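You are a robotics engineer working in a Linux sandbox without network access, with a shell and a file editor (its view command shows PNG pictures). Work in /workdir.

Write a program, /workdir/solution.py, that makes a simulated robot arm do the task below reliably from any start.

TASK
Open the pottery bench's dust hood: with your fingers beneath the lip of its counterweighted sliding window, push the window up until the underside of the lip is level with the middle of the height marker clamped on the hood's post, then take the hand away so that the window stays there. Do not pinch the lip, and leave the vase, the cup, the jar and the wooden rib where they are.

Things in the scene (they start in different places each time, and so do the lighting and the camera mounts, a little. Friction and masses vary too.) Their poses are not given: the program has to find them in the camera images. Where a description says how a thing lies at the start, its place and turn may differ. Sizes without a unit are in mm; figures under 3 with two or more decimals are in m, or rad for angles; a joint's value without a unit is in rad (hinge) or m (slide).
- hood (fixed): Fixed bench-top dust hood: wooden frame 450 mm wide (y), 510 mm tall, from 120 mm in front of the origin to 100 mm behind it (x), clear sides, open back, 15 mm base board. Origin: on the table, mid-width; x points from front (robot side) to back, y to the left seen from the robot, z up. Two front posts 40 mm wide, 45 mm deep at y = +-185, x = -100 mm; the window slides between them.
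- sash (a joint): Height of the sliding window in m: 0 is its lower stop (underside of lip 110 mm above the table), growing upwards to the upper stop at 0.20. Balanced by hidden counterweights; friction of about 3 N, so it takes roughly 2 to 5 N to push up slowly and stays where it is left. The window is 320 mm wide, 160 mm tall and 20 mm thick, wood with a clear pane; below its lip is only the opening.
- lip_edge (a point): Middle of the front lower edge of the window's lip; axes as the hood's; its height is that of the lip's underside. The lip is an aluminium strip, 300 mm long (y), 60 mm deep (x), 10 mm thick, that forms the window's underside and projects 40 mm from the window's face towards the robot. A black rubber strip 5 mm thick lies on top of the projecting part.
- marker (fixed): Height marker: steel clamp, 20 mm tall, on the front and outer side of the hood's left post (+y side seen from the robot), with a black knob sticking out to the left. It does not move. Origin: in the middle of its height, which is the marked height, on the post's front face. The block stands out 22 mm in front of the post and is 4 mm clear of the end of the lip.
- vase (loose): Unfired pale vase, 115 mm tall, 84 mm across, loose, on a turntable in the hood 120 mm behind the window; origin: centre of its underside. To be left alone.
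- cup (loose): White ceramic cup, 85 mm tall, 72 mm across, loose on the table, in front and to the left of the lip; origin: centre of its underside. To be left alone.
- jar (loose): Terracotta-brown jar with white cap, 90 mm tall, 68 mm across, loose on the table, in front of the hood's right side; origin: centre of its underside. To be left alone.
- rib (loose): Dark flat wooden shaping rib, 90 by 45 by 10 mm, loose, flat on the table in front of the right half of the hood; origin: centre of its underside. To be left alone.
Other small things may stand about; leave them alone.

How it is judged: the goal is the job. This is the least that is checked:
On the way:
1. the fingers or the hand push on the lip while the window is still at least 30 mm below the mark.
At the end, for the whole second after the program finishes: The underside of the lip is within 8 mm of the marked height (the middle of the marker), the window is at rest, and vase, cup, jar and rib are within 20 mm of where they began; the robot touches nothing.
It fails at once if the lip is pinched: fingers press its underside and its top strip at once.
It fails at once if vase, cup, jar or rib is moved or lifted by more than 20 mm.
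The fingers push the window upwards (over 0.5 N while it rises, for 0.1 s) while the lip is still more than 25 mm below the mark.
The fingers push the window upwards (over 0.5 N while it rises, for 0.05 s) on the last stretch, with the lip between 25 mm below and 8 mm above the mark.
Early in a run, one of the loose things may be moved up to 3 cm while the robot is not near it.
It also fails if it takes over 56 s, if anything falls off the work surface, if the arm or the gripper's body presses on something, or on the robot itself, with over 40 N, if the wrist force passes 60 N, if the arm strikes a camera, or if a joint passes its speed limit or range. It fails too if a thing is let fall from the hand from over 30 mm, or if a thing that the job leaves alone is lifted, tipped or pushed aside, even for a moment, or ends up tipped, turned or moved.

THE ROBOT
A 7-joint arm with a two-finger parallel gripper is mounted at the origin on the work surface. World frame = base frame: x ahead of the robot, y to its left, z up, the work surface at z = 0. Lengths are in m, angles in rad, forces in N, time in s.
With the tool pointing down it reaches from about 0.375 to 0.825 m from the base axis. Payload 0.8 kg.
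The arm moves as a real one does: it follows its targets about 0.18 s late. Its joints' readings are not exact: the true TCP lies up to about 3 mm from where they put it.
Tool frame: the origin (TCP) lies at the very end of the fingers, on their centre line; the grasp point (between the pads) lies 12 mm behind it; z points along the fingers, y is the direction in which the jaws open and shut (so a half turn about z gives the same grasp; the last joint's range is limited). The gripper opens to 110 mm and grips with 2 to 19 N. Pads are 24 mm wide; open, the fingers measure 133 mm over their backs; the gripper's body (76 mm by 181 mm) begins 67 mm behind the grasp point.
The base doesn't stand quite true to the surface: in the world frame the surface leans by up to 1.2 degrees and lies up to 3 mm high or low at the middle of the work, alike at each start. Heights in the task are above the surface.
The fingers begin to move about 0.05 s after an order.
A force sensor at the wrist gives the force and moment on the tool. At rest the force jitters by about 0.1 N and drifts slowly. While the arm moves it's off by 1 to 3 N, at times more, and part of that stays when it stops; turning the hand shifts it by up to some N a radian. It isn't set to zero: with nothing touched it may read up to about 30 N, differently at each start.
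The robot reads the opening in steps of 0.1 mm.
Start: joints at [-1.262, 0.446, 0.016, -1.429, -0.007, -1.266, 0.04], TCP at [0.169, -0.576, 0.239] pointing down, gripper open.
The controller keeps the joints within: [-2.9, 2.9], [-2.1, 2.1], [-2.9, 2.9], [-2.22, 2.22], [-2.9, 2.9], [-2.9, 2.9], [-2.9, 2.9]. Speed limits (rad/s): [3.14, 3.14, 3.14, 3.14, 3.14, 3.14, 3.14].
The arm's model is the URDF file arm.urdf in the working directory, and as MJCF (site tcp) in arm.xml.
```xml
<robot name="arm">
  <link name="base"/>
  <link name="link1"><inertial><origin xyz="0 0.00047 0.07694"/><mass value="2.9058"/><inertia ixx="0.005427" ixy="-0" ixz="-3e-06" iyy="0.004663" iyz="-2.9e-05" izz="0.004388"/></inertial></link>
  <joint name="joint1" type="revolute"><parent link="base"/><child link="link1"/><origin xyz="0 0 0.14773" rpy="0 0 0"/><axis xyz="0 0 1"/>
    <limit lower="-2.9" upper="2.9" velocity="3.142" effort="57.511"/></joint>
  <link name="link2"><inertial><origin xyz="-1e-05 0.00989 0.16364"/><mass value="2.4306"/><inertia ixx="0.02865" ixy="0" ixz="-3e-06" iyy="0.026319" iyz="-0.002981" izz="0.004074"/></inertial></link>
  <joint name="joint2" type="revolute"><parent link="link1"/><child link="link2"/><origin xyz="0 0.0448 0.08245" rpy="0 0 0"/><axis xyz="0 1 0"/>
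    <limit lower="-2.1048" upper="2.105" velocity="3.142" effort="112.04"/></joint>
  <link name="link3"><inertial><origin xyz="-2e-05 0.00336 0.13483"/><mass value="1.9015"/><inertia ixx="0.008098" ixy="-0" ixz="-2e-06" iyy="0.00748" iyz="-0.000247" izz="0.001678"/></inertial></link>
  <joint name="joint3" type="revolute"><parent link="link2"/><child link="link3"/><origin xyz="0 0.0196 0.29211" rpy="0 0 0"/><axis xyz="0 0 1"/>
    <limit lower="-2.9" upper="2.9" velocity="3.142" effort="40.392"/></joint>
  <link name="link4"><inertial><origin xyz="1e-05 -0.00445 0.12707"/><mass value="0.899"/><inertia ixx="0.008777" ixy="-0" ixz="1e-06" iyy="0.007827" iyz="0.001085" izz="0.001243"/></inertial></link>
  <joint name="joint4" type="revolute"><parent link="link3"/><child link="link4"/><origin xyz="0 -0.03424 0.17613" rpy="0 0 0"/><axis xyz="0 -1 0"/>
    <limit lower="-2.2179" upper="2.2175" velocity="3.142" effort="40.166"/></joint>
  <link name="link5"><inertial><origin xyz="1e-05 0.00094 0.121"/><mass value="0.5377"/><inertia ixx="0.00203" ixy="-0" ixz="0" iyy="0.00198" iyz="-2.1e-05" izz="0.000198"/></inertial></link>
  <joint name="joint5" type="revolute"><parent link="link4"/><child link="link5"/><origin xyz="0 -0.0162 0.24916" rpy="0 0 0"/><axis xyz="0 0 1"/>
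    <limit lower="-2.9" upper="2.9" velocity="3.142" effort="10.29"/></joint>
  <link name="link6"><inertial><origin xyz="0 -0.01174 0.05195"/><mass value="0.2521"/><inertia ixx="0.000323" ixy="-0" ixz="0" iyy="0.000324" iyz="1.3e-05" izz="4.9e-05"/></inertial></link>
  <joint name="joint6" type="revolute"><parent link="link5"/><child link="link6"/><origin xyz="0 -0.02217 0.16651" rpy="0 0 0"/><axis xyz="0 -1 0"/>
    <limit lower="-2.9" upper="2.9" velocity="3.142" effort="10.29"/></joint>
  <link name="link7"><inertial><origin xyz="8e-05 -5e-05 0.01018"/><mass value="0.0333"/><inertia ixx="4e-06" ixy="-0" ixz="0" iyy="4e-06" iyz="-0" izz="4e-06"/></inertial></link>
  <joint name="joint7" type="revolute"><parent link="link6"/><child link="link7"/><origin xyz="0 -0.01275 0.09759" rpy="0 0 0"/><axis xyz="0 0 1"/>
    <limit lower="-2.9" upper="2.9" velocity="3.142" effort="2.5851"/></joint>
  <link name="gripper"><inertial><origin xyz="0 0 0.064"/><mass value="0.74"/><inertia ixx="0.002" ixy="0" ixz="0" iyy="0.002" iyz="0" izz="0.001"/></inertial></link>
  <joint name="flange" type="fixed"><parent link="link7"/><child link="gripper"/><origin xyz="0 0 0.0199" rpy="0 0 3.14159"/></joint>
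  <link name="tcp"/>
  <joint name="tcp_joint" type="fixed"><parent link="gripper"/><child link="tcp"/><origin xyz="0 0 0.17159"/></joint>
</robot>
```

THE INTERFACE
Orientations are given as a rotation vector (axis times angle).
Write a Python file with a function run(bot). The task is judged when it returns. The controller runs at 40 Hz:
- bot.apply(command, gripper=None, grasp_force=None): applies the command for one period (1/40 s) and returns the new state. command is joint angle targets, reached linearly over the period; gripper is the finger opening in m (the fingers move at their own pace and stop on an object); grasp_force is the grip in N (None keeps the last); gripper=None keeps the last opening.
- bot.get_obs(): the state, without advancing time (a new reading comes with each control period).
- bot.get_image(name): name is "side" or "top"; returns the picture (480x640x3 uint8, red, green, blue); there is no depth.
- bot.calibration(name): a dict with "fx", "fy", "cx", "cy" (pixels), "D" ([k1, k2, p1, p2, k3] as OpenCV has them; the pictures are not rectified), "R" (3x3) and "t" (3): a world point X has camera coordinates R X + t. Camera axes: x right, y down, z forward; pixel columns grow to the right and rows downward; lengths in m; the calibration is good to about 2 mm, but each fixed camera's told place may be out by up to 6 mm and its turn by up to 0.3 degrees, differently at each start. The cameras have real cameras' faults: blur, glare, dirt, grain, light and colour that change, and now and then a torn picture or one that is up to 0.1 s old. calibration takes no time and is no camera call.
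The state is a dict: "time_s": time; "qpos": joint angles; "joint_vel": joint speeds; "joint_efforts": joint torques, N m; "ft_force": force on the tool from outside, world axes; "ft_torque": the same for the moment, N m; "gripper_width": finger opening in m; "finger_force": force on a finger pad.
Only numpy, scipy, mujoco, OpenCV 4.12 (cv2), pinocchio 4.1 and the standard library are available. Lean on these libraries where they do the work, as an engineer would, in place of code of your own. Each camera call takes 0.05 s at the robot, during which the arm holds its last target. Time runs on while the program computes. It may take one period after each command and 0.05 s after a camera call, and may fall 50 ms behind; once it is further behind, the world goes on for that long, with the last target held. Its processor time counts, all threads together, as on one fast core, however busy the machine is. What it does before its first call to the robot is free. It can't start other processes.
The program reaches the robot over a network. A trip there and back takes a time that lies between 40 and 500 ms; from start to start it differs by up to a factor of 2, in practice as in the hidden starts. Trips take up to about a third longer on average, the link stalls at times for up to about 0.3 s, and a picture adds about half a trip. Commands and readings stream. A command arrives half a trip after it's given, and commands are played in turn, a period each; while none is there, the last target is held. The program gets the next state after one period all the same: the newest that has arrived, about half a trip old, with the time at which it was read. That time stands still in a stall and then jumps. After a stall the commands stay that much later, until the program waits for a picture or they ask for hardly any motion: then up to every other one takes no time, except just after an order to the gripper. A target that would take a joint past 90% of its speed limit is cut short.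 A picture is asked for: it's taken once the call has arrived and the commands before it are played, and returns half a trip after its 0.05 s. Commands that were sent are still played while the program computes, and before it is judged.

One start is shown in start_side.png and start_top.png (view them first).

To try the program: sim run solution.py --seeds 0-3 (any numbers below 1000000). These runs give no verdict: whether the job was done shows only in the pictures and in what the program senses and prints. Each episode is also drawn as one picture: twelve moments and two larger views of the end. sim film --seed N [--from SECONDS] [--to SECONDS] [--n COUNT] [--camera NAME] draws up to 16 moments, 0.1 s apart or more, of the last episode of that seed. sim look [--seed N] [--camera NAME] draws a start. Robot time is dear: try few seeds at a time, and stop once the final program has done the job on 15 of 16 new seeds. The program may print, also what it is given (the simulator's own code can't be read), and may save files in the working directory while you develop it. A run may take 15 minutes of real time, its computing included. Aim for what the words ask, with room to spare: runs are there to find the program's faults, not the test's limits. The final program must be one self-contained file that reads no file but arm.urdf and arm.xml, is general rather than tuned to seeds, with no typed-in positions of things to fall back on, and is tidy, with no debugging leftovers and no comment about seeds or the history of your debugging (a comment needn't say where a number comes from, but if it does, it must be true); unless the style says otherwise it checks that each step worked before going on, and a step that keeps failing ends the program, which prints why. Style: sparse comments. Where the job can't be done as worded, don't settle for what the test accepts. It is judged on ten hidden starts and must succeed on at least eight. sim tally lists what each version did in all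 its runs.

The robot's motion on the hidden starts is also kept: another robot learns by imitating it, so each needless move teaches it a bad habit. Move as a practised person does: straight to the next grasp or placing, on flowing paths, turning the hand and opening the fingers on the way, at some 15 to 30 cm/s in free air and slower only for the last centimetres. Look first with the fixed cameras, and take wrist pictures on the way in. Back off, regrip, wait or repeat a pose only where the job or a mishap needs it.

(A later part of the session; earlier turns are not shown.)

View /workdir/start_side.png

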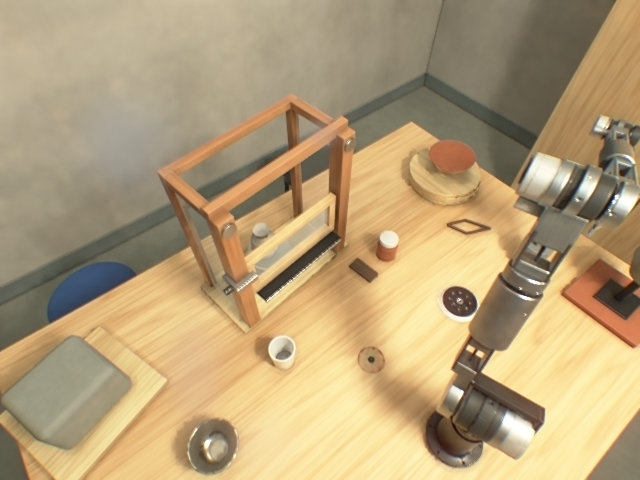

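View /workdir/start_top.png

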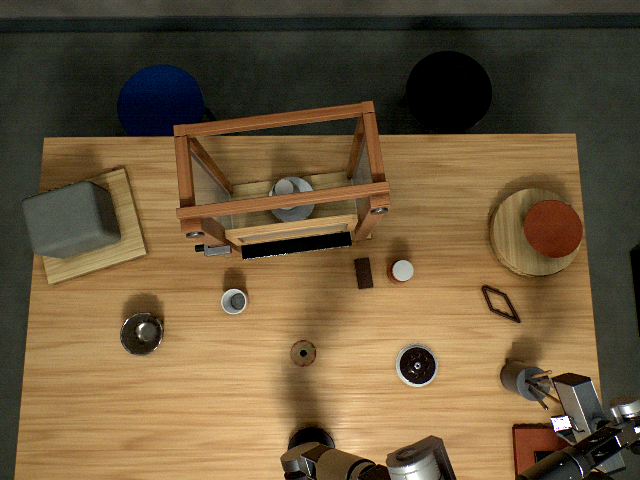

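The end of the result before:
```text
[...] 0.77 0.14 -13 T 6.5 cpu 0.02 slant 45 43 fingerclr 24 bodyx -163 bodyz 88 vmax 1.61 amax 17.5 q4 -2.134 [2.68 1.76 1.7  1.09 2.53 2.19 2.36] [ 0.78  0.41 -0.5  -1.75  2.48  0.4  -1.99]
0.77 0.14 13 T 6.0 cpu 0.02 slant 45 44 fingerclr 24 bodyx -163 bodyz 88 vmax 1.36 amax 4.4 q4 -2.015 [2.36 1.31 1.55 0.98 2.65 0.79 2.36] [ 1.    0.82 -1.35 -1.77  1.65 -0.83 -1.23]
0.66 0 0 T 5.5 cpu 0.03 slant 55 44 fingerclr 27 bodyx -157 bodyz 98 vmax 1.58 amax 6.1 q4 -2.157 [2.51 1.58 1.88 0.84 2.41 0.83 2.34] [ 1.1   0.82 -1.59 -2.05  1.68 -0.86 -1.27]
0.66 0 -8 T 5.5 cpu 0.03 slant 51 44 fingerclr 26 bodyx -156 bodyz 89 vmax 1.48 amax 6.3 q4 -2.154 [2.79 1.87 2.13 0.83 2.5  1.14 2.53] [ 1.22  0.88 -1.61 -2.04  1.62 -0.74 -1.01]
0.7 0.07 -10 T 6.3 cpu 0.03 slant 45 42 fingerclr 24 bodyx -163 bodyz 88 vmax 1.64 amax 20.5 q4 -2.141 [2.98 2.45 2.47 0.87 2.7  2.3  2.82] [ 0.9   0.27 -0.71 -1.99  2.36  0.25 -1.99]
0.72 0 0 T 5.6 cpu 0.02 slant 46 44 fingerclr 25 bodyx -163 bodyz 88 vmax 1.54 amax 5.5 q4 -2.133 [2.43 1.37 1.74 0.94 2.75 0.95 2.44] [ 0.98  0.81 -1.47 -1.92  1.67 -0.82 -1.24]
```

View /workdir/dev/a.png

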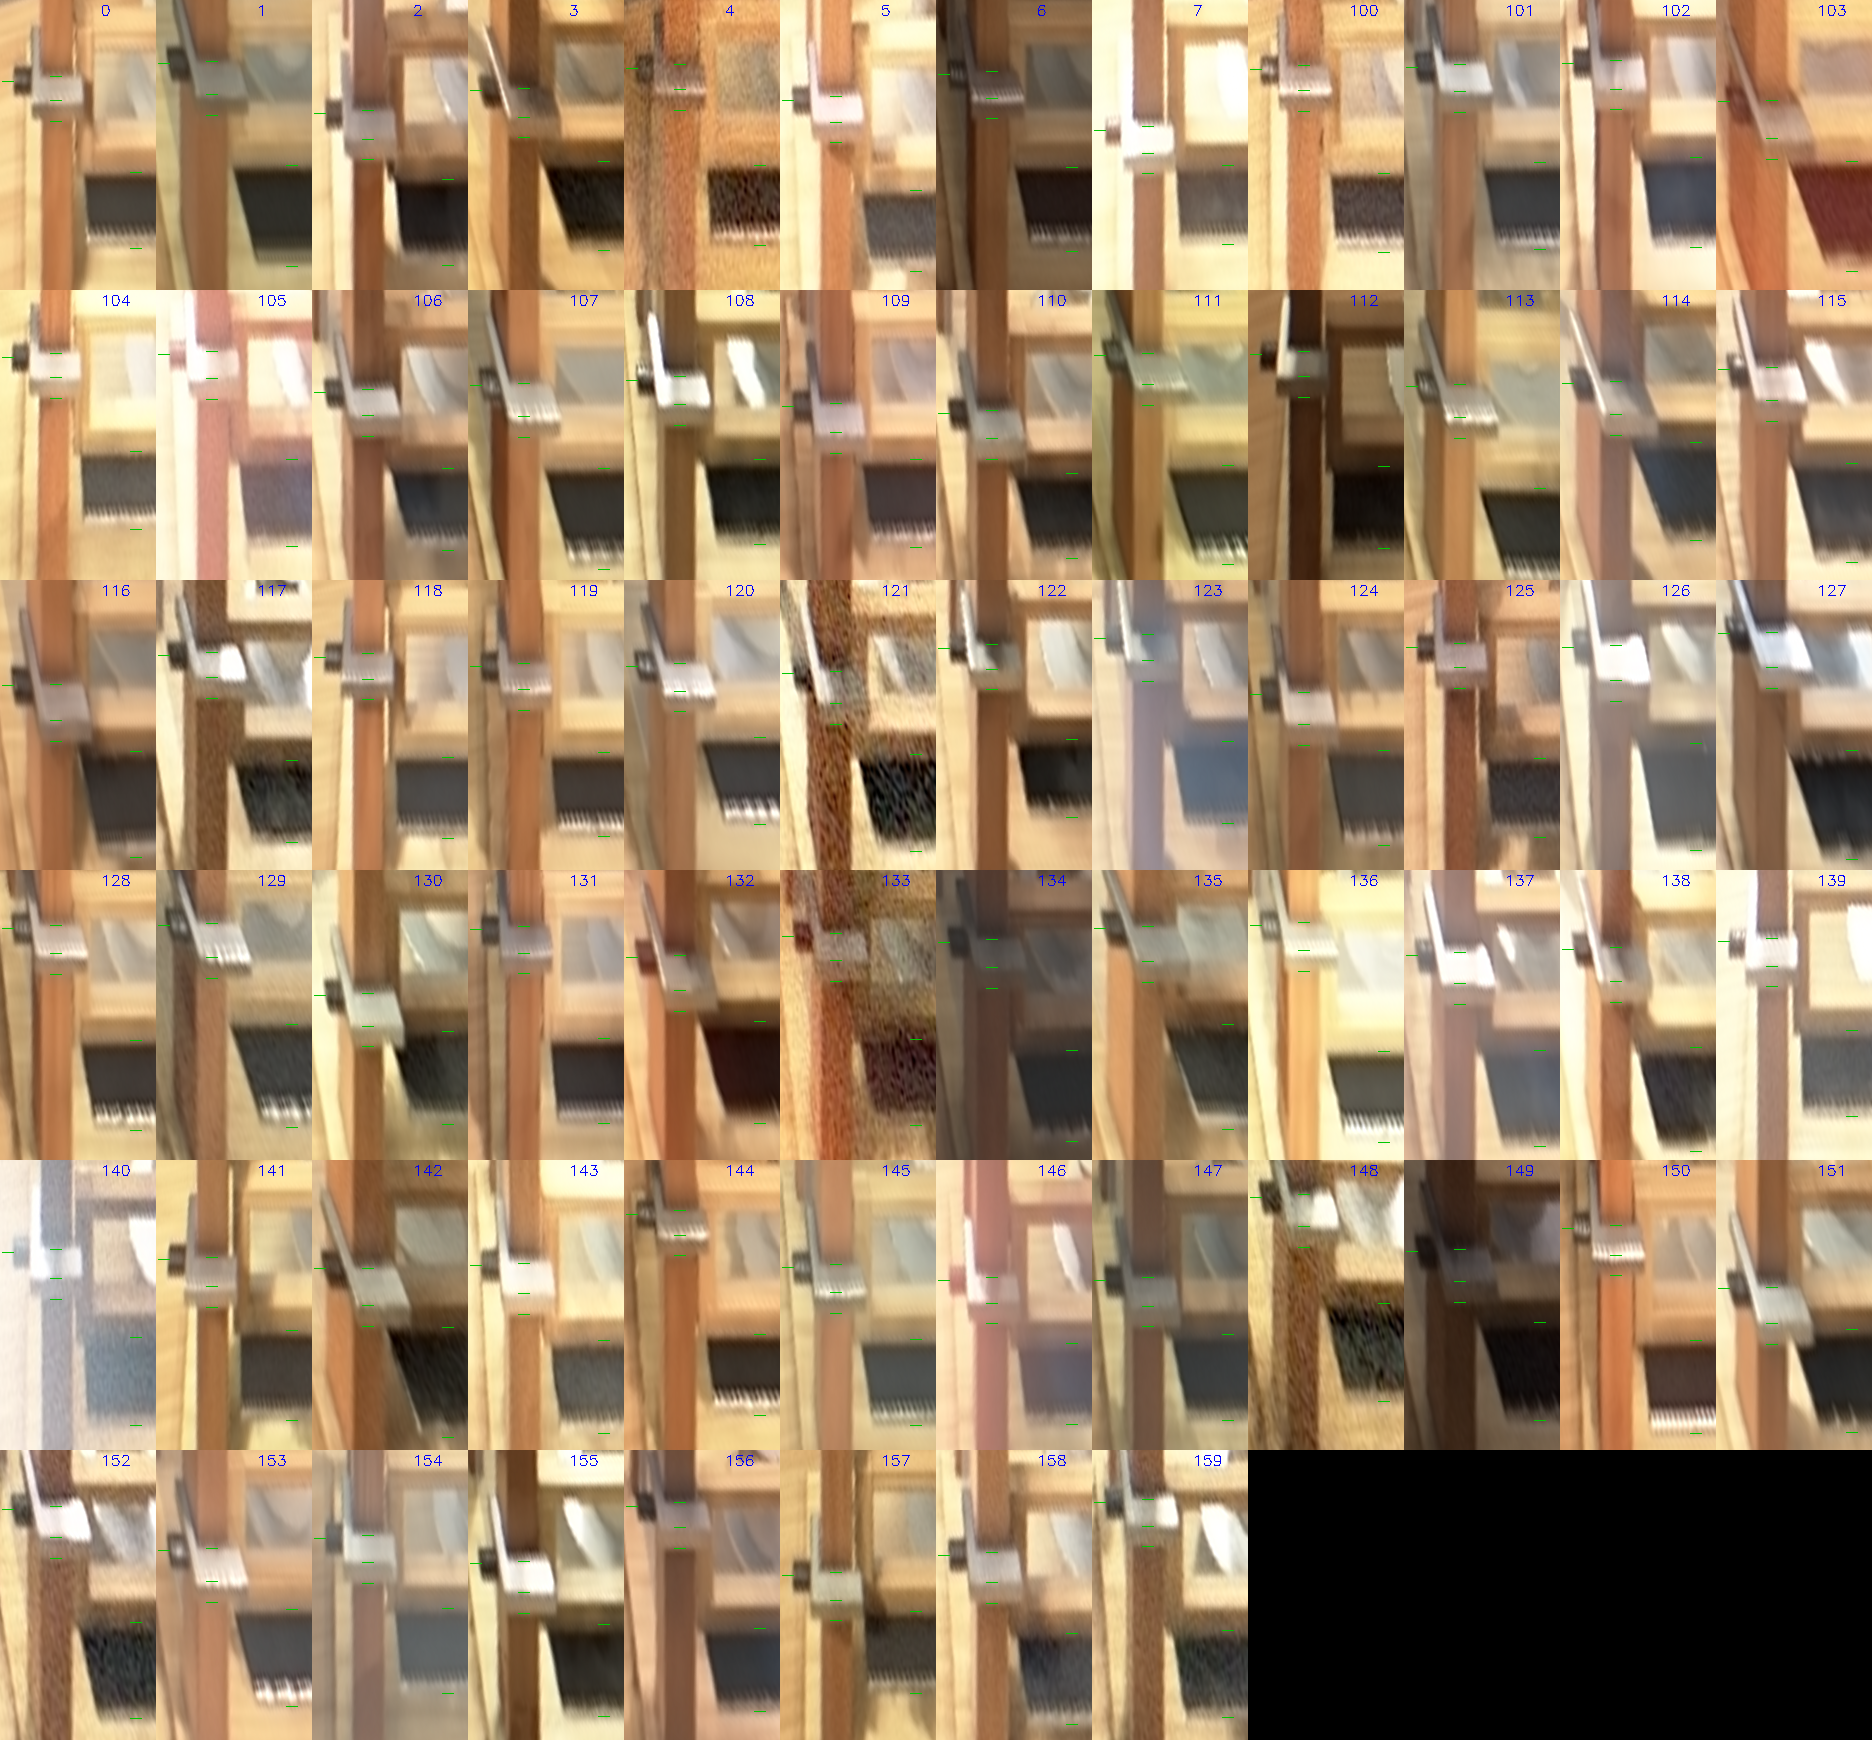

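```bash
cd /workdir; PYTHONPATH=dev python3 - <<'E'
from ed import *
sub('from scipy.ndimage','from scipy.linalg import block_diag, solve\nfrom scipy.ndimage')
between('# The elbow cannot','JOINT_LIMITS =','''# The elbow cannot fold enough for a level hand this near the base, so the fingers slant down.
SLANT = np.radians(45)
STEEPEST = np.radians(64)
TURN_WEIGHTS = np.array([10, 8, 20])
''')
sub('PERIOD = 1 / 40\n','PERIOD = 1 / 40\nKNOT = 0.1\n')
sub('MOST_DOUBT = 7 * MM\n','')
sub('mark_doubt) < MOST_DOUBT','mark_doubt) < TOLERANCE');sub('doubt < MOST_DOUBT','doubt < TOLERANCE')
between('def find_height','class Hood','''def find_height(view, image, likeness, misfits):
    """A part's height, and how far the median of its three cues lies from that."""
    heights = np.arange(95, 325) * MM
    height = rough = heights[likeness(view, image, heights).argmax()]
    for reach in (9 * MM, 5 * MM):
        heights = height + np.linspace(-reach, reach, 31)
        first, second = misfits(view, image, heights)
        height = heights[(first + second).argmin()]
    cues = rough, heights[first.argmin()], heights[second.argmin()]
    return height, abs(np.median(cues) - height)


''')
between('def curve(','class Arm','''def curve(corners):
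    """Close-set points of a smooth curve that rounds the corners, and the way along it."""
    degree = min(2, len(corners) - 1)
    spans = len(corners) - degree
    knots = np.r_[[0] * degree, np.arange(spans + 1), [spans] * degree]
    points = BSpline(knots, np.array(corners), degree)(np.linspace(0, spans, 60 * spans))
    return points, np.r_[0, np.cumsum(np.linalg.norm(np.diff(points, axis=0), axis=1))]


def paced(points, way, speeds):
    """Points one KNOT apart in time, from rest to rest within the given speeds."""
    speeds = np.full(len(way), speeds)
    speeds[[0, -1]] = 0
    speeds = np.sqrt((speeds ** 2 + 2 * ACCELERATION * abs(way[:, None] - way)).min(1))
    times = np.r_[0, np.cumsum(2 * np.diff(way) / (speeds[1:] + speeds[:-1]))]
    count = max(int(times[-1] / KNOT) + 2, 4)
    return CubicSpline(times, points, bc_type="clamped")(np.linspace(0, times[-1], count))


def commands(joints):
    """One joint target per period through the knots."""
    knot = max(KNOT, abs(np.diff(joints, axis=0)).max() / JOINT_SPEED)
    times = np.arange(len(joints)) * knot
    ticks = np.linspace(0, times[-1], round(times[-1] / PERIOD) + 1)
    return CubicSpline(times, joints, bc_type="clamped")(ticks[1:])


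''')
sub('from scipy.ndimage import gaussian_filter1d\n','')
between('    def solve(','    def play(','''    def linearise(self, q, point, axes, firmness):
        """Normal equations that draw the seat to a pose and keep the joints off their limits."""
        position, hand = self.seat(q)
        error = np.r_[hand.T @ (point - position), pin.log3(hand.T @ axes)]
        jacobian = pin.computeFrameJacobian(self.model, self.data, q, self.frame, pin.LOCAL)
        weights = np.r_[3000, 3000, 3000, firmness * TURN_WEIGHTS]
        excess = (abs(q) - JOINT_LIMITS + 0.08) / 0.02
        rows = np.vstack([weights[:, None] * jacobian, np.diag(np.sign(q) * expit(excess) / 0.02)])
        return rows.T @ rows, rows.T @ np.r_[weights * error, -np.logaddexp(0, excess)]

    def track(self, points, axes, firmness=1.0):
        """The calmest joint path that takes the seat through the points."""
        count = len(points)
        firmness = np.full(count, firmness)
        rate = np.diff(np.eye(count), axis=0) / KNOT
        change = np.diff(rate, axis=0, prepend=0, append=0) / KNOT
        unrest = np.kron(rate.T @ rate + 0.15 * change.T @ change, np.eye(7))
        joints = np.tile(self.target, (count, 1))
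        for _ in range(40):
            blocks, pulls = zip(*(self.linearise(q, point, axes, firm) for q, point, firm
                                  in zip(joints[1:], points[1:], firmness[1:])))
            matrix = block_diag(*blocks) + unrest[7:, 7:] + 0.5 * np.eye(7 * count - 7)
            step = solve(matrix, np.ravel(pulls) - unrest[7:] @ joints.ravel(), assume_a="pos")
            joints[1:] += step.reshape(-1, 7) / max(1, abs(step).max() / 0.3)
            if abs(step).max() < 5e-3:
                break
        miss = max(np.linalg.norm(self.seat(q)[0] - point) for q, point in zip(joints, points))
        if miss > 2 * MM or (abs(joints) > JOINT_LIMITS - 0.02).any():
            raise Failure("the lip is out of the arm's reach")
        return joints

''')
between('    def shift(','def run(','''    def shift(self, offset, speed):
        start, axes = self.seat(self.target)
        self.play(commands(self.track(paced(*curve([start, start + offset]), speed), axes)))
        self.settle()


def plan_push(arm, hood, height):
    """One sweep: over the things on the bench, down in front of the lip, under it and up."""
    start, edge = arm.seat(arm.target)[0], hood.point(hood.lip)
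    corners = [start]
    if np.linalg.norm(edge - start) > 0.25:
        over = hood.point(start[2], out=0.07, left=0.25 * (start - edge) @ hood.axes[:, 1])
        corners += [start + 0.25 * (over - start) + [0, 0, 0.06], over,
                    hood.point(hood.lip + 0.05, out=0.055)]
    corners += [hood.point(hood.lip - 0.02, out=0.04), hood.point(hood.lip - 0.02),
                hood.point(min(hood.lip, height) - 0.003), hood.point(height)]
    points, way = curve(corners)
    to_go = way[np.linalg.norm(points - edge, axis=1).argmin()] - way
    speeds = np.minimum(TOUCH_SPEED + 2.5 * np.maximum(abs(to_go) - 0.008, 0),
                        np.where(to_go > 0, FREE_SPEED, PUSH_SPEED))
    points = paced(points, way, speeds)

    distance = np.minimum.accumulate(np.linalg.norm(points - edge, axis=1))
    axes = hood.axes @ rotation([0, np.pi / 2 + SLANT, 0]) @ rotation([0, 0, np.pi])
    joints = arm.track(points, axes, np.exp(-(distance / 0.13) ** 2))
    if -arm.seat(joints[distance.argmin()])[1][2, 2] > np.sin(STEEPEST):
        raise Failure("the hood is too near for the fingers to get beneath the lip")
    return commands(joints)


def open_hood(bot):
    arm = Arm(bot)
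    hood = Hood(bot)
    print(f"lip at {hood.lip / MM:.1f} mm, mark at {hood.mark / MM:.1f} mm")
    for _ in range(TRIES):
        arm.play(plan_push(arm, hood, hood.mark - LAST_STRETCH))
        arm.settle()
        gap = hood.gap()
        # A much larger gap means that the fingers have missed or lost the lip.
        if MM < gap < 2.5 * LAST_STRETCH:
            arm.shift(gap * hood.axes[:, 2], TOUCH_SPEED)
        arm.shift(hood.axes @ [-0.05, 0, -0.01], FREE_SPEED)
        gap = hood.gap()
        if abs(gap) <= TOLERANCE:
            return gap
        if gap < 0:
            raise Failure(f"the lip ended {-gap / MM:.1f} mm above the mark")
    raise Failure(f"the lip is still {gap / MM:.1f} mm below the mark after {TRIES} pushes")


''')
save()
s=open('dev/plan.py').read()
s=s.replace(";ax,po=working_pose(arm,h)","").replace("plan_push(arm,h,ax,po,.27)","plan_push(arm,h,H)").replace('exec(','H=.27;exec(')
s=s.replace("    S=[arm","""    arm.target=Q[-1];out=[Q];arm.settle=lambda:0
    def play(T):out.append(T);arm.target=T[-1]
    arm.play=play;arm.shift(.015*h.axes[:,2],.05);arm.shift(h.axes@[-.05,0,-.01],.28);k0=len(Q)-1;Q=np.vstack(out)
    S=[arm""").replace("{sl[-1]:.0f}","{sl[k0]:.0f} {sl[-1]:.0f}")
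open('dev/plan.py','w').write(s)
E
export OPENBLAS_NUM_THREADS=1; python3 dev/plan.py; python3 dev/plan.py H=.18;python3 dev/plan.py "TURN_WEIGHTS[1]=14"
```

```text
0.66 -0.14 -13 T 6.2 cpu 0.11 slant 56 42 43 fingerclr 30 bodyx -155 bodyz 96 vmax 0.93 amax 3.2 q4 -2.143 [2.23 1.16 1.74 0.94 2.33 0.9  1.87] [ 0.97  0.86 -1.7  -2.13  1.7  -0.93 -1.28]
0.66 -0.14 13 T 6.0 cpu 0.05 slant 51 41 41 fingerclr 27 bodyx -157 bodyz 89 vmax 0.99 amax 3.8 q4 -2.127 [0.81 1.   0.28 0.88 1.78 0.9  2.63] [-0.52  0.09 -0.18 -2.1   1.16 -0.72 -1.75]
0.66 0.14 -13 T 7.0 cpu 0.12 slant 50 44 45 fingerclr 30 bodyx -161 bodyz 89 vmax 1.04 amax 2.6 q4 -2.117 [3.07 1.7  1.4  0.92 0.44 1.72 0.91] [ 1.74  0.61 -1.3  -2.04  0.08 -0.33  0.81]
0.66 0.14 13 T 6.8 cpu 0.13 slant 55 42 44 fingerclr 30 bodyx -157 bodyz 96 vmax 0.91 amax 2.9 q4 -2.144 [2.59 1.22 1.85 0.95 2.35 0.7  1.9 ] [ 1.32  0.91 -1.73 -2.13  1.73 -1.04 -1.34]
0.77 -0.14 -13 T 6.4 cpu 0.05 slant 49 43 44 fingerclr 27 bodyx -162 bodyz 89 vmax 0.64 amax 2.1 q4 -2.125 [1.44 1.21 0.34 1.01 0.31 1.88 0.3 ] [ 0.18  0.18 -0.31 -2.04  0.1  -0.12  0.  ]
0.77 -0.14 13 T 6.3 cpu 0.05 slant 48 44 48 fingerclr 28 bodyx -162 bodyz 88 vmax 0.63 amax 2.4 q4 -2.084 [0.37 1.26 0.92 0.88 0.55 1.67 1.23] [-1.24  0.17  0.91 -2.    0.54 -0.45 -1.01]
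0.77 0.14 -13 T 7.2 cpu 0.16 slant 52 40 41 fingerclr 28 bodyx -157 bodyz 90 vmax 0.66 amax 2.1 q4 -2.127 [1.68 1.25 0.37 0.93 2.   0.84 2.52] [ 0.29  0.21  0.27 -2.11 -1.41 -0.59  1.9 ]
0.77 0.14 13 T 7.0 cpu 0.06 slant 50 43 44 fingerclr 28 bodyx -161 bodyz 90 vmax 0.57 amax 2.1 q4 -2.133 [1.38 1.31 0.28 0.98 0.34 1.83 0.48] [ 0.12  0.12  0.07 -2.09  0.21 -0.13 -0.24]
0.66 0 0 T 6.5 cpu 0.09 slant 58 43 46 fingerclr 30 bodyx -154 bodyz 99 vmax 0.95 amax 3.1 q4 -2.149 [2.43 1.16 1.85 0.91 2.25 0.75 1.77] [ 1.17  0.88 -1.74 -2.14  1.66 -1.   -1.28]
0.66 0 -8 the lip is out of the arm's reach
0.7 0.07 -10 T 6.8 cpu 0.08 slant 50 44 46 fingerclr 28 bodyx -160 bodyz 89 vmax 0.89 amax 2.6 q4 -2.132 [2.74 1.46 1.31 0.96 0.59 1.81 0.33] [ 1.46  0.42 -1.21 -2.07  0.24 -0.21  0.36]
0.72 0 0 T 6.6 cpu 0.05 slant 56 41 44 fingerclr 28 bodyx -152 bodyz 95 vmax 0.60 amax 2.3 q4 -2.145 [1.6  1.23 0.61 0.89 0.79 1.66 0.7 ] [ 0.27  0.05 -0.29 -2.14  0.63 -0.19 -0.63]
0 [-547.83 -587.37  273.76] 90 0.02 [-1.26  0.45  0.02 -1.43 -0.01 -1.27  0.04]
6 [-544.21 -582.5   276.35] 89 0.08 [-1.24  0.43 -0.   -1.45 -0.   -1.25  0.02]
12 [-535.06 -570.2   282.4 ] 88 0.15 [-1.2   0.4  -0.03 -1.48  0.01 -1.23 -0.  ]
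18 [-520.15 -550.17  290.85] 86 0.21 [-1.15  0.36 -0.05 -1.52  0.03 -1.2  -0.03]
24 [-499.24 -522.08  300.07] 85 0.27 [-1.08  0.31 -0.08 -1.57  0.05 -1.18 -0.07]
30 [-474.84 -489.29  307.53] 83 0.28 [-1.01  0.25 -0.1  -1.63  0.08 -1.15 -0.11]
36 [-450.21 -456.19  311.94] 80 0.28 [-0.92  0.2  -0.13 -1.68  0.1  -1.11 -0.15]
42 [-425.45 -422.93  313.66] 78 0.28 [-0.84  0.16 -0.15 -1.73  0.13 -1.07 -0.2 ]
48 [-400.68 -389.64  313.  ] 75 0.28 [-0.75  0.12 -0.17 -1.78  0.16 -1.02 -0.24]
54 [-375.95 -356.42  310.24] 73 0.28 [-0.66  0.09 -0.19 -1.83  0.2  -0.97 -0.29]
60 [-351.32 -323.33  305.65] 70 0.28 [-0.57  0.07 -0.2  -1.87  0.23 -0.91 -0.33]
66 [-326.95 -290.28  299.55] 68 0.28 [-0.48  0.06 -0.22 -1.91  0.26 -0.85 -0.38]
72 [-303.35 -256.91  292.34] 65 0.28 [-0.39  0.05 -0.23 -1.95  0.3  -0.78 -0.42]
78 [-280.8  -223.12  283.81] 63 0.28 [-0.3   0.05 -0.24 -1.98  0.33 -0.7  -0.46]
84 [-259.68 -188.89  273.57] 61 0.28 [-0.22  0.06 -0.25 -2.01  0.37 -0.63 -0.5 ]
90 [-240.63 -154.22  261.04] 59 0.28 [-0.13  0.08 -0.25 -2.03  0.41 -0.55 -0.54]
96 [-224.76 -119.26  245.33] 57 0.28 [-0.05  0.11 -0.25 -2.06  0.45 -0.47 -0.57]
102 [-214.25  -84.7   225.04] 57 0.28 [ 0.02  0.14 -0.25 -2.09  0.5  -0.4  -0.59]
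108 [-210.18  -52.22  199.55] 57 0.28 [ 0.09  0.18 -0.24 -2.12  0.54 -0.33 -0.61]
114 [-205.85  -22.79  170.75] 58 0.28 [ 0.14  0.24 -0.23 -2.14  0.59 -0.25 -0.62]
120 [-199.9    -2.1   136.54] 59 0.24 [ 0.18  0.31 -0.2  -2.14  0.64 -0.17 -0.62]
126 [-190.94    0.06  105.17] 59 0.18 [ 0.18  0.39 -0.18 -2.14  0.67 -0.09 -0.62]
132 [-174.05    0.01   90.36] 57 0.12 [ 0.18  0.45 -0.15 -2.13  0.69 -0.01 -0.62]
138 [-157.92   -0.     91.14] 55 0.09 [ 0.17  0.46 -0.13 -2.11  0.7   0.05 -0.62]
144 [-149.94    0.     97.78] 53 0.06 [ 0.16  0.46 -0.11 -2.11  0.7   0.09 -0.62]
150 [-150.03    0.    105.83] 52 0.05 [ 0.15  0.44 -0.1  -2.12  0.7   0.1  -0.62]
156 [-150.      0.    113.21] 51 0.05 [ 0.15  0.43 -0.1  -2.12  0.7   0.1  -0.62]
162 [-150.      0.    120.75] 51 0.06 [ 0.15  0.41 -0.1  -2.12  0.7   0.09 -0.62]
168 [-150.      0.    130.64] 50 0.08 [ 0.15  0.39 -0.11 -2.12  0.69  0.07 -0.62]
174 [-150.      0.    144.94] 50 0.12 [ 0.16  0.36 -0.12 -2.12  0.68  0.05 -0.62]
180 [-150.      0.    165.29] 48 0.15 [ 0.17  0.32 -0.14 -2.12  0.68  0.02 -0.62]
186 [-150.      0.    187.57] 47 0.15 [ 0.17  0.28 -0.15 -2.11  0.67 -0.   -0.62]
192 [-150.      0.    209.81] 46 0.15 [ 0.18  0.24 -0.17 -2.1   0.66 -0.03 -0.62]
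198 [-150.     -0.    232.02] 44 0.15 [ 0.19  0.2  -0.18 -2.1   0.65 -0.05 -0.61]
204 [-150.     -0.    253.37] 42 0.12 [ 0.2   0.17 -0.2  -2.09  0.64 -0.07 -0.61]
210 [-150.     -0.    266.56] 42 0.05 [ 0.2   0.15 -0.2  -2.08  0.64 -0.09 -0.61]
216 [-150.    -0.   270.1] 41 0.01 [ 0.21  0.14 -0.21 -2.08  0.63 -0.09 -0.61]
222 [-150.     -0.    274.38] 41 0.04 [ 0.21  0.14 -0.21 -2.08  0.63 -0.09 -0.61]
228 [-150.     -0.    280.62] 40 0.04 [ 0.21  0.13 -0.21 -2.07  0.63 -0.1  -0.61]
234 [-150.    -0.   284.9] 40 0.0 [ 0.21  0.12 -0.21 -2.07  0.63 -0.1  -0.61]
240 [-153.2    -0.    284.36] 40 0.06 [ 0.22  0.12 -0.22 -2.08  0.63 -0.11 -0.61]
246 [-165.41    0.    281.92] 41 0.12 [ 0.23  0.1  -0.24 -2.09  0.63 -0.13 -0.62]
252 [-184.59   -0.    278.08] 43 0.11 [ 0.25  0.07 -0.26 -2.12  0.63 -0.16 -0.62]
258 [-196.8    -0.    275.64] 44 0.05 [ 0.26  0.05 -0.28 -2.14  0.63 -0.18 -0.63]
0.66 -0.14 -13 T 5.6 cpu 0.06 slant 56 44 51 fingerclr 29 bodyx -155 bodyz 97 vmax 0.93 amax 4.7 q4 -2.156 [2.07 1.09 1.38 0.83 2.29 0.86 1.85] [ 0.81  0.7  -1.35 -2.16  1.67 -0.72 -1.4 ]
0.66 -0.14 13 T 5.4 cpu 0.04 slant 51 42 44 fingerclr 27 bodyx -158 bodyz 89 vmax 1.00 amax 3.8 q4 -2.138 [0.77 0.81 0.31 0.79 1.66 0.87 2.31] [-0.49  0.28 -0.25 -2.14  1.37 -0.72 -2.05]
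0.66 0.14 -13 T 6.4 cpu 0.07 slant 49 44 46 fingerclr 28 bodyx -161 bodyz 88 vmax 1.04 amax 2.6 q4 -2.128 [2.91 1.59 1.2  0.81 0.39 1.52 0.85] [ 1.58  0.72 -1.11 -2.13  0.18 -0.14  0.81]
0.66 0.14 13 T 6.2 cpu 0.08 slant 56 44 51 fingerclr 30 bodyx -156 bodyz 97 vmax 0.88 amax 4.2 q4 -2.152 [2.45 1.16 1.48 0.82 2.3  0.72 1.86] [ 1.19  0.75 -1.39 -2.15  1.7  -0.82 -1.45]
0.77 -0.14 -13 T 5.8 cpu 0.04 slant 49 43 45 fingerclr 27 bodyx -162 bodyz 89 vmax 0.64 amax 2.1 q4 -2.126 [1.3  1.06 0.23 0.9  0.34 1.64 0.28] [ 0.04  0.32 -0.16 -2.13  0.32  0.09 -0.21]
0.77 -0.14 13 T 5.7 cpu 0.05 slant 48 44 48 fingerclr 28 bodyx -162 bodyz 88 vmax 0.63 amax 2.4 q4 -2.106 [0.35 1.08 0.95 0.81 0.43 1.43 1.13] [-1.24  0.36  0.96 -2.11  0.42 -0.2  -0.99]
0.77 0.14 -13 T 6.6 cpu 0.13 slant 48 44 45 fingerclr 27 bodyx -162 bodyz 88 vmax 0.87 amax 2.2 q4 -1.986 [2.55 1.43 0.96 0.8  0.28 1.41 0.74] [ 1.23  0.73 -0.92 -1.92  0.13 -0.13  0.72]
0.77 0.14 13 T 6.4 cpu 0.06 slant 50 43 47 fingerclr 28 bodyx -161 bodyz 90 vmax 0.56 amax 2.1 q4 -2.138 [1.36 1.16 0.31 0.85 0.38 1.67 0.48] [ 0.07  0.27  0.13 -2.14  0.36  0.01 -0.41]
0.66 0 0 T 5.9 cpu 0.06 slant 58 47 55 fingerclr 29 bodyx -153 bodyz 99 vmax 0.93 amax 4.2 q4 -2.151 [2.29 1.1  1.56 0.82 2.24 0.75 1.76] [ 1.03  0.81 -1.46 -2.15  1.62 -0.88 -1.34]
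0.66 0 -8 T 5.9 cpu 0.10 slant 55 46 54 fingerclr 28 bodyx -154 bodyz 94 vmax 1.08 amax 4.1 q4 -2.150 [2.54 1.16 1.87 0.81 2.29 0.64 1.43] [ 1.19  1.04 -1.58 -2.15  1.67 -0.9  -1.04]
0.7 0.07 -10 T 6.2 cpu 0.05 slant 50 44 48 fingerclr 28 bodyx -159 bodyz 89 vmax 0.88 amax 2.6 q4 -2.140 [2.48 1.36 1.05 0.82 0.6  1.63 0.28] [ 1.19  0.49 -0.92 -2.14  0.5  -0.04  0.13]
0.72 0 0 T 6.0 cpu 0.05 slant 56 47 52 fingerclr 29 bodyx -152 bodyz 95 vmax 0.60 amax 3.7 q4 -2.150 [1.63 1.05 0.67 0.82 0.82 1.62 0.83] [ 0.24  0.22 -0.28 -2.15  0.81 -0.17 -0.79]
0.66 -0.14 -13 T 6.2 cpu 0.07 slant 53 44 44 fingerclr 29 bodyx -158 bodyz 93 vmax 0.98 amax 3.6 q4 -2.163 [2.17 1.19 1.88 1.01 2.47 0.72 1.93] [ 0.91  1.02 -1.79 -2.12  1.75 -1.11 -1.26]
0.66 -0.14 13 T 6.0 cpu 0.06 slant 47 43 43 fingerclr 25 bodyx -160 bodyz 85 vmax 1.07 amax 4.1 q4 -2.127 [1.04 0.99 0.43 0.94 2.09 0.71 2.99] [-0.3   0.13 -0.41 -2.05  1.14 -0.74 -1.71]
0.66 0.14 -13 T 7.0 cpu 0.16 slant 46 45 45 fingerclr 26 bodyx -159 bodyz 84 vmax 1.26 amax 3.5 q4 -2.122 [3.45 1.22 2.08 0.95 0.6  1.85 0.85] [ 1.74  0.64 -1.33 -2.04  0.18 -0.33  0.72]
0.66 0.14 13 T 6.8 cpu 0.08 slant 53 44 44 fingerclr 29 bodyx -159 bodyz 93 vmax 0.91 amax 3.0 q4 -2.163 [2.54 1.24 1.93 1.01 2.47 0.56 1.99] [ 1.28  1.02 -1.79 -2.12  1.77 -1.17 -1.32]
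0.77 -0.14 -13 T 6.4 cpu 0.05 slant 47 44 44 fingerclr 26 bodyx -162 bodyz 87 vmax 0.66 amax 2.2 q4 -2.136 [1.44 1.23 0.37 1.05 0.4  1.99 0.38] [ 0.17  0.18 -0.31 -2.04  0.11 -0.13 -0.  ]
0.77 -0.14 13 T 6.3 cpu 0.05 slant 46 44 47 fingerclr 26 bodyx -162 bodyz 86 vmax 0.67 amax 2.6 q4 -2.108 [0.34 1.33 0.94 0.95 0.62 1.69 1.42] [-1.23  0.17  0.89 -2.01  0.6  -0.43 -1.06]
0.77 0.14 -13 T 7.2 cpu 0.17 slant 46 45 45 fingerclr 25 bodyx -162 bodyz 86 vmax 0.90 amax 2.3 q4 -2.029 [2.73 1.61 1.18 1.   0.46 1.66 0.66] [ 1.33  0.63 -1.06 -1.83  0.17 -0.33  0.61]
0.77 0.14 13 T 7.0 cpu 0.07 slant 48 44 44 fingerclr 27 bodyx -161 bodyz 87 vmax 0.59 amax 2.1 q4 -2.144 [1.45 1.33 0.3  1.03 0.46 1.97 0.58] [ 0.12  0.12  0.07 -2.08  0.18 -0.15 -0.21]
0.66 0 0 T 6.5 cpu 0.07 slant 55 44 46 fingerclr 30 bodyx -156 bodyz 96 vmax 0.95 amax 3.3 q4 -2.170 [2.39 1.19 1.91 0.97 2.38 0.59 1.85] [ 1.12  0.98 -1.79 -2.14  1.71 -1.12 -1.29]
0.66 0 -8 T 6.5 cpu 0.09 slant 52 44 45 fingerclr 28 bodyx -154 bodyz 87 vmax 1.12 amax 4.1 q4 -2.164 [2.64 1.29 2.18 0.98 2.4  0.74 1.37] [ 1.23  1.13 -1.85 -2.13  1.7  -1.07 -1.01]
0.7 0.07 -10 T 6.8 cpu 0.08 slant 47 45 45 fingerclr 28 bodyx -160 bodyz 84 vmax 0.97 amax 2.7 q4 -2.145 [2.94 1.47 1.64 1.01 0.89 1.86 0.48] [ 1.47  0.45 -1.23 -2.07  0.35 -0.2   0.26]
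0.72 0 0 T 6.6 cpu 0.08 slant 52 44 45 fingerclr 29 bodyx -151 bodyz 85 vmax 0.68 amax 2.4 q4 -2.158 [1.8  1.29 0.82 0.96 0.98 1.85 0.89] [ 0.32  0.05 -0.33 -2.14  0.51 -0.18 -0.5 ]
```

```bash
cd /workdir; PYTHONPATH=dev python3 - <<'E'
from ed import *
sub('''        for _ in range(40):
            blocks''','''        for damping in np.r_[np.full(15, 0.5), np.geomspace(0.5, 2000, 25)]:
            blocks''')
sub('+ 0.5 * np.eye(7 * count','+ damping * np.eye(7 * count')
sub('[10, 8, 20]','[16, 10, 20]')
save()
s=open('dev/plan.py').read()
i=s.index('for x,y,yaw in');j=s.index('\n',i)
s=s[:i]+"RES=[]\nfor x,y,yaw,H,L in np.random.default_rng(0).uniform([.65,-.15,-14,.175,.1],[.78,.15,14,.28,.145],(250,5)):"+s[j:]
s=s.replace('h.lip=.11','h.lip=L').replace('.1175','L-.0075')
s=s[:s.index("    print(x,y,yaw,f'T")]+'''    E=h.origin+grid(-.15,np.linspace(-.15,.15,31),L+.015)@h.axes.T
    k1=np.argmax((P[:,2]>L)&(np.arange(len(P))>k));p,R=S[k1];e=(E-p)@R+SEAT
    bc=np.linalg.norm(np.maximum(abs(e-[0,0,-.125])-[.038,.091,.046],0),axis=1).min()
    RES.append([len(Q)/40,t,sl[k1],cl*1e3,bc*1e3,Bw[...,0].max()*1e3,Bw[...,2].min()*1e3,abs(np.diff(Q,axis=0)).max()*40,Q[:,3].min(),Q[:,1].max()])
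print('T cpu slant fingerclr bodyclr bodyx bodyz vmax q4 q2');print(np.percentile(RES,[0,50,100],axis=0))
'''
open('dev/sweep.py','w').write(s)
E
export OPENBLAS_NUM_THREADS=1; python3 dev/sweep.py
cat > dev/tail.py <<'E'


_run = run
def run(bot):
    import pickle, os
    class L:
        def __init__(s): s.log=[];s.im=[]
        def apply(s,q,**k):
            o=bot.apply(q,**k);s.log.append((np.array(q),o));return o
        def get_image(s,n):
            a=bot.get_image(n);s.im.append((n,len(s.log),bot.get_obs(),a));return a
        def __getattr__(s,n): return getattr(bot,n)
    l=L();_run(l)
    cal={n:bot.calibration(n) for n in('side','top')};name=f"dev/log_{int(abs(cal['side']['t'][0])*1e7)%100000}.pkl"
    pickle.dump(dict(cal=cal,log=l.log,im=l.im),open(name,'wb'));print(name,[(n,round(o['time_s'],2)) for n,_,o,_ in l.im])
E
cat solution.py dev/tail.py > dev/logged.py; sim run dev/logged.py --seeds 1-3
```

```text
T cpu slant fingerclr bodyclr bodyx bodyz vmax q4 q2
[[   5.3     0.03   44.65   25.44   26.74 -162.31   79.34    0.52   -2.18    0.45]
 [   6.2     0.06   47.49   27.9    32.77 -158.87  107.07    0.78   -2.14    0.53]
 [   7.1     0.13   54.65   30.59   34.04 -149.07  130.24    1.17   -2.04    1.2 ]]
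seed 1: ran (9.5 s, 0.24 s of it while the program computed)
  peaks (forces smoothed over 0.04 s; joint_speed as a share of its limit): {'wrist_N': 10.12, 'joint_speed': 0.23}
  printed:
    lip at 125.0 mm, mark at 267.0 mm
    done: the lip rests +4.8 mm from the mark
    dev/log_28524.pkl [('side', 0.13), ('top', 0.34), ('side', 6.18), ('side', 8.16)]
seed 2: ran (9.18 s, 0.19 s of it while the program computed)
  peaks (forces smoothed over 0.04 s; joint_speed as a share of its limit): {'wrist_N': 7.47, 'joint_speed': 0.28}
  printed:
    lip at 115.3 mm, mark at 216.5 mm
    done: the lip rests +2.3 mm from the mark
    dev/log_19395.pkl [('side', 0.23), ('top', 0.39), ('side', 6.04), ('side', 7.83)]
seed 3: ran (8.82 s, 0.2 s of it while the program computed)
  peaks (forces smoothed over 0.04 s; joint_speed as a share of its limit): {'wrist_N': 7.26, 'joint_speed': 0.26}
  printed:
    lip at 132.4 mm, mark at 239.5 mm
    done: the lip rests +2.7 mm from the mark
    dev/log_50723.pkl [('side', 0.17), ('top', 0.38), ('side', 5.58), ('side', 7.47)]
seed 1 drawn, picture: /workdir/pics/film_12_1.png
seed 2 drawn, picture: /workdir/pics/film_12_2.png
seed 3 drawn, picture: /workdir/pics/film_12_3.png
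3 run
```

View /workdir/pics/film_12_1.png

```bash
cd /workdir; cat > dev/an.py <<'E'
from off import *
def load(f):
    d=pickle.load(open(f,'rb'));it=iter(d['im'])
    class B:
        calibration=lambda s,n:d['cal'][n]
        get_image=lambda s,n:next(it)[3]
        get_obs=lambda s:d['log'][0][1]
    return d,Hood(B()),Arm(B())
if __name__=='__main__':
 for f in sys.argv[2:]:
    d,h,arm=load(f);loc=lambda q:h.axes.T@(arm.seat(q)[0]-h.origin)*1e3;print(f)
    for n,i,o,a in d['im']:
        if n=='side':
            a=a.astype('f4')/255;l,_=find_height(h.view,a,lip_likeness,lip_misfits);m,_=find_height(h.view,a,marker_likeness,marker_misfits)
            print(i,f'lip {l*1e3:.1f}',parts(h.view,a,l,lip_misfits),f'mark {m*1e3:.1f}',parts(h.view,a,m,marker_misfits),'seat',loc(o['qpos']),'cmd',loc(d['log'][max(i-1,0)][0]))
    if int(sys.argv[1]):
      for i in range(130,len(d['log']),int(sys.argv[1])):
        q,o=d['log'][i];print(i,f"{o['time_s']:.2f}",loc(q),loc(o['qpos']),o['ft_force']-d['log'][130][1]['ft_force'],f"{abs(o['joint_vel']).max():.3f}")
E
python3 dev/an.py 4 dev/log_28524.pkl;python3 dev/an.py 0 dev/log_19395.pkl dev/log_50723.pkl
```

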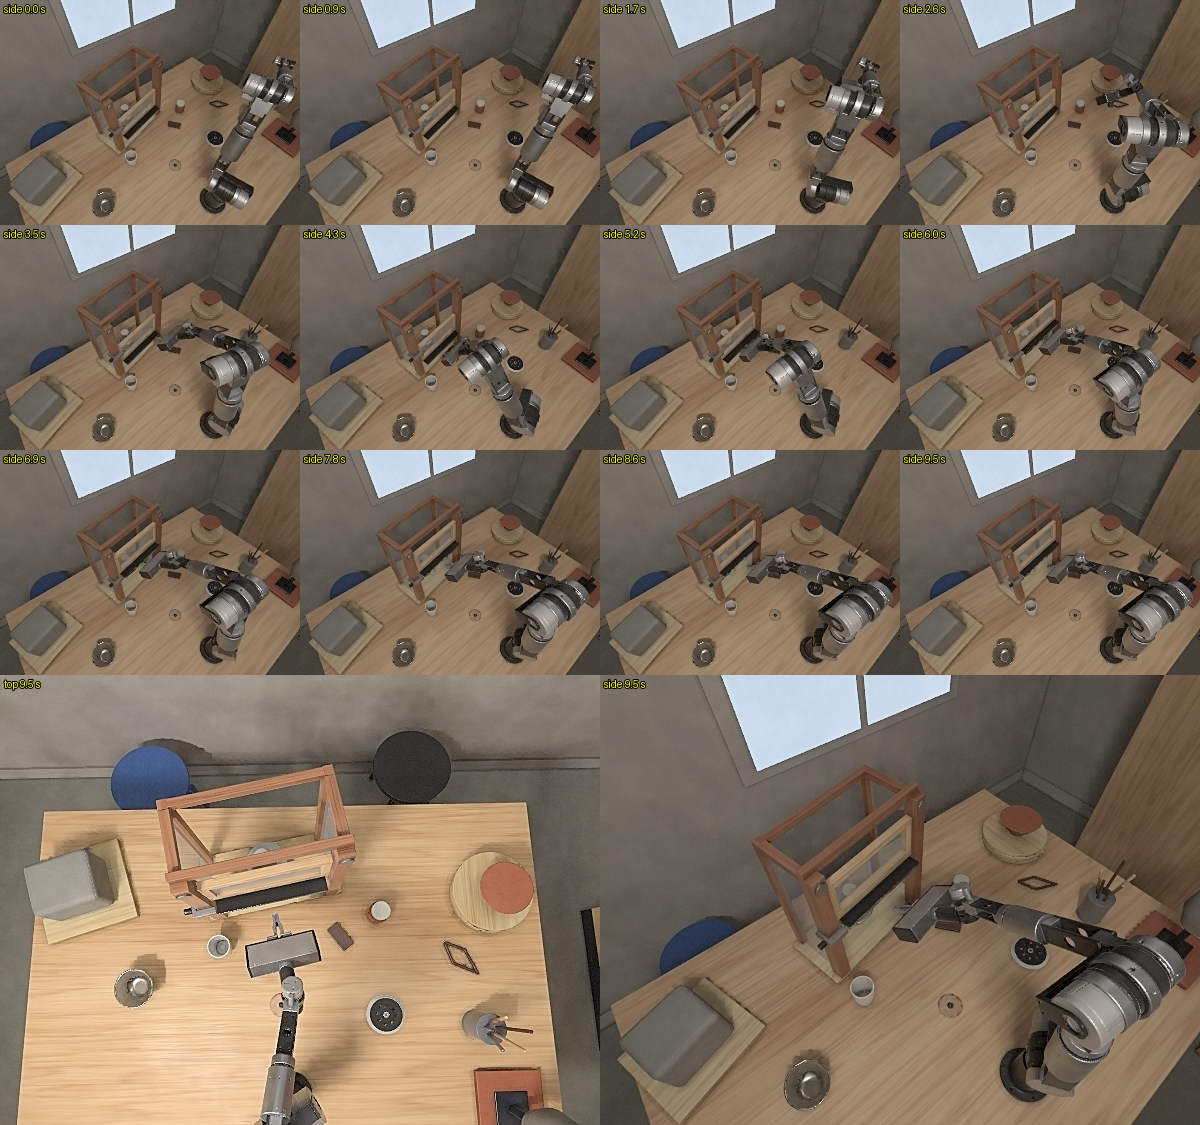

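```text
dev/log_28524.pkl
0 lip 125.0 [-0.2  0.4] mark 267.0 [-2.2  0.2] seat [-656.1 -533.6  270.8] cmd [-656.  -533.5  270.9]
217 lip 241.7 [-1.   0.8] mark 267.0 [-2.4  0.2] seat [-152.2    0.6  250.9] cmd [-150.    0.  252.]
288 lip 271.8 [-0.8  0.6] mark 267.0 [-2.4  0.2] seat [-199.5    0.   267.6] cmd [-200.    -0.   267.3]
130 3.83 [-185.    -0.1  111.6] [-201.9  -14.   174.8] [0. 0. 0.] 0.710
134 3.96 [-172.7    0.   105.3] [-197.8   -3.5  145.6] [-0.2  0.  -1.2] 0.661
138 4.05 [-161.6   -0.   105.4] [-194.8   -0.9  125.5] [ 0.1  0.3 -0.3] 0.604
142 4.14 [-153.3    0.   108. ] [-186.6   -0.3  112.9] [ 0.7  0.3 -0.1] 0.532
146 4.23 [-150.1   -0.   113.3] [-176.2   -0.2  107.1] [ 1.  -1.  -0.6] 0.445
150 4.35 [-150.    -0.   118.7] [-164.1    0.8  106.3] [ 0.7 -0.2  0.2] 0.324
154 4.45 [-150.    -0.   123.7] [-157.     0.7  109.5] [ 0.5 -0.6  0.1] 0.222
158 4.56 [-150.    -0.   128.7] [-153.3    0.1  113.4] [ 0.8 -0.2  0.1] 0.117
162 4.65 [-150.    -0.   133.7] [-152.1   -0.1  117.5] [ 0.8 -1.   0.2] 0.083
166 4.75 [-150.     0.   139.5] [-151.1   -0.1  123.3] [ 0.8 -0.1  0.4] 0.105
170 4.85 [-150.     0.   146.9] [-150.4    0.3  129.2] [ 0.9 -0.4  0.3] 0.111
174 4.94 [-150.     0.   156.5] [-150.5    0.3  134.2] [ 1.7 -0.3 -2.2] 0.164
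178 5.03 [-150.     0.   168.8] [-151.     0.3  138.9] [ 0.1 -0.8 -4.6] 0.172
182 5.15 [-150.     0.   183.5] [-151.5    0.4  147.8] [ 0.1 -0.8 -4.3] 0.210
186 5.25 [-150.     0.   198.5] [-151.7    0.4  158.2] [-1.3 -0.3 -6.1] 0.249
190 5.34 [-150.     0.   213.4] [-151.7    0.4  170. ] [-2.7 -1.2 -5.4] 0.289
194 5.43 [-150.     0.   228.4] [-151.7    0.4  183.3] [-3.9 -0.9 -5.9] 0.305
198 5.55 [-150.    -0.   240.7] [-151.8    0.5  200.6] [-5.4 -0.8 -4.7] 0.300
202 5.65 [-150.    -0.   248.5] [-152.     0.5  215.4] [-5.9 -0.4 -5.8] 0.290
206 5.74 [-150.     0.   251.9] [-152.1    0.5  228.3] [-7.5 -0.1 -4.4] 0.253
210 5.85 [-150.    0.  252.] [-152.1    0.5  240.4] [-8.3 -0.5 -3.7] 0.174
214 5.95 [-150.    0.  252.] [-152.2    0.5  247.3] [-9.5 -0.2 -3.4] 0.091
218 6.25 [-150.     0.   252.5] [-152.2    0.6  251. ] [-8.8 -0.2 -3.2] 0.004
222 6.35 [-150.     0.   255.7] [-152.2    0.6  251. ] [-8.7 -0.6 -3.6] 0.001
226 6.44 [-150.    -0.   260.3] [-152.2    0.6  251.1] [-8.3 -0.3 -3.8] 0.013
230 6.54 [-150.     0.   264.6] [-152.3    0.6  252.8] [-8.1 -0.1 -4.1] 0.052
234 6.64 [-150.    0.  269.] [-152.3    0.6  256.4] [-8.4 -0.4 -3.7] 0.075
238 6.74 [-150.     0.   273.5] [-152.3    0.6  260.5] [-8.7 -0.9 -3.4] 0.076
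242 6.84 [-150.     0.   276.8] [-152.4    0.6  264.7] [-9.  -0.  -4.5] 0.077
246 6.93 [-150.     0.   277.3] [-152.4    0.6  268.6] [-9.2 -0.2 -3.9] 0.079
250 7.04 [-150.     0.   277.3] [-152.4    0.6  272.9] [-9.3 -0.3 -3.6] 0.060
254 7.14 [-152.     0.   276.9] [-152.4    0.6  275.2] [-10.1  -0.4  -3. ] 0.022
258 7.25 [-158.2    0.   275.6] [-152.5    0.6  275.8] [-9.9 -0.5 -3.3] 0.006
262 7.33 [-168.4    0.   273.6] [-152.5    0.6  276.3] [-7.4 -0.3 -3.8] 0.030
266 7.44 [-181.6   -0.   270.9] [-152.9    0.6  279.1] [-0.4  0.7 -3.8] 0.075
270 7.54 [-191.8   -0.   268.9] [-156.6   -0.4  282.1] [ 0.  -0.4  0.7] 0.154
274 7.64 [-198.    -0.   267.7] [-168.4   -1.3  279.1] [-0.6 -0.9  0.6] 0.287
278 7.72 [-200.    -0.   267.3] [-179.8   -1.2  274.9] [-0.1 -0.9  0.4] 0.258
282 7.85 [-200.    -0.   267.3] [-192.3   -0.7  270.6] [-1.  -0.1  0.1] 0.143
286 7.94 [-200.    -0.   267.3] [-197.1   -0.4  269. ] [-0.1 -0.9  0.6] 0.066
dev/log_19395.pkl
0 lip 115.3 [-0.4  0.4] mark 216.5 [ 0.  -0.2] seat [-409.9 -680.1  268.9] cmd [-409.8 -680.   269. ]
211 lip 201.5 [ 0.2 -0.2] mark 216.4 [ 0.2 -0.2] seat [-151.2    0.2  201.4] cmd [-150.    -0.   201.5]
276 lip 218.9 [0.2 0. ] mark 216.5 [ 0.  -0.2] seat [-198.8    0.4  207.7] cmd [-200.    -0.   206.5]
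dev/log_50723.pkl
0 lip 132.4 [ 0.4 -2.2] mark 239.5 [ 0.8 -0.2] seat [-546.2 -463.3  264.6] cmd [-546.1 -463.2  264.6]
191 lip 222.5 [ 0.4 -3. ] mark 239.2 [1. 0.] seat [-151.1   -0.   223.1] cmd [-150.     0.   224.5]
258 lip 242.2 [ 0.2 -1.4] mark 239.5 [ 1.  -0.2] seat [-199.6    0.1  231.6] cmd [-200.    -0.   231.4]
```

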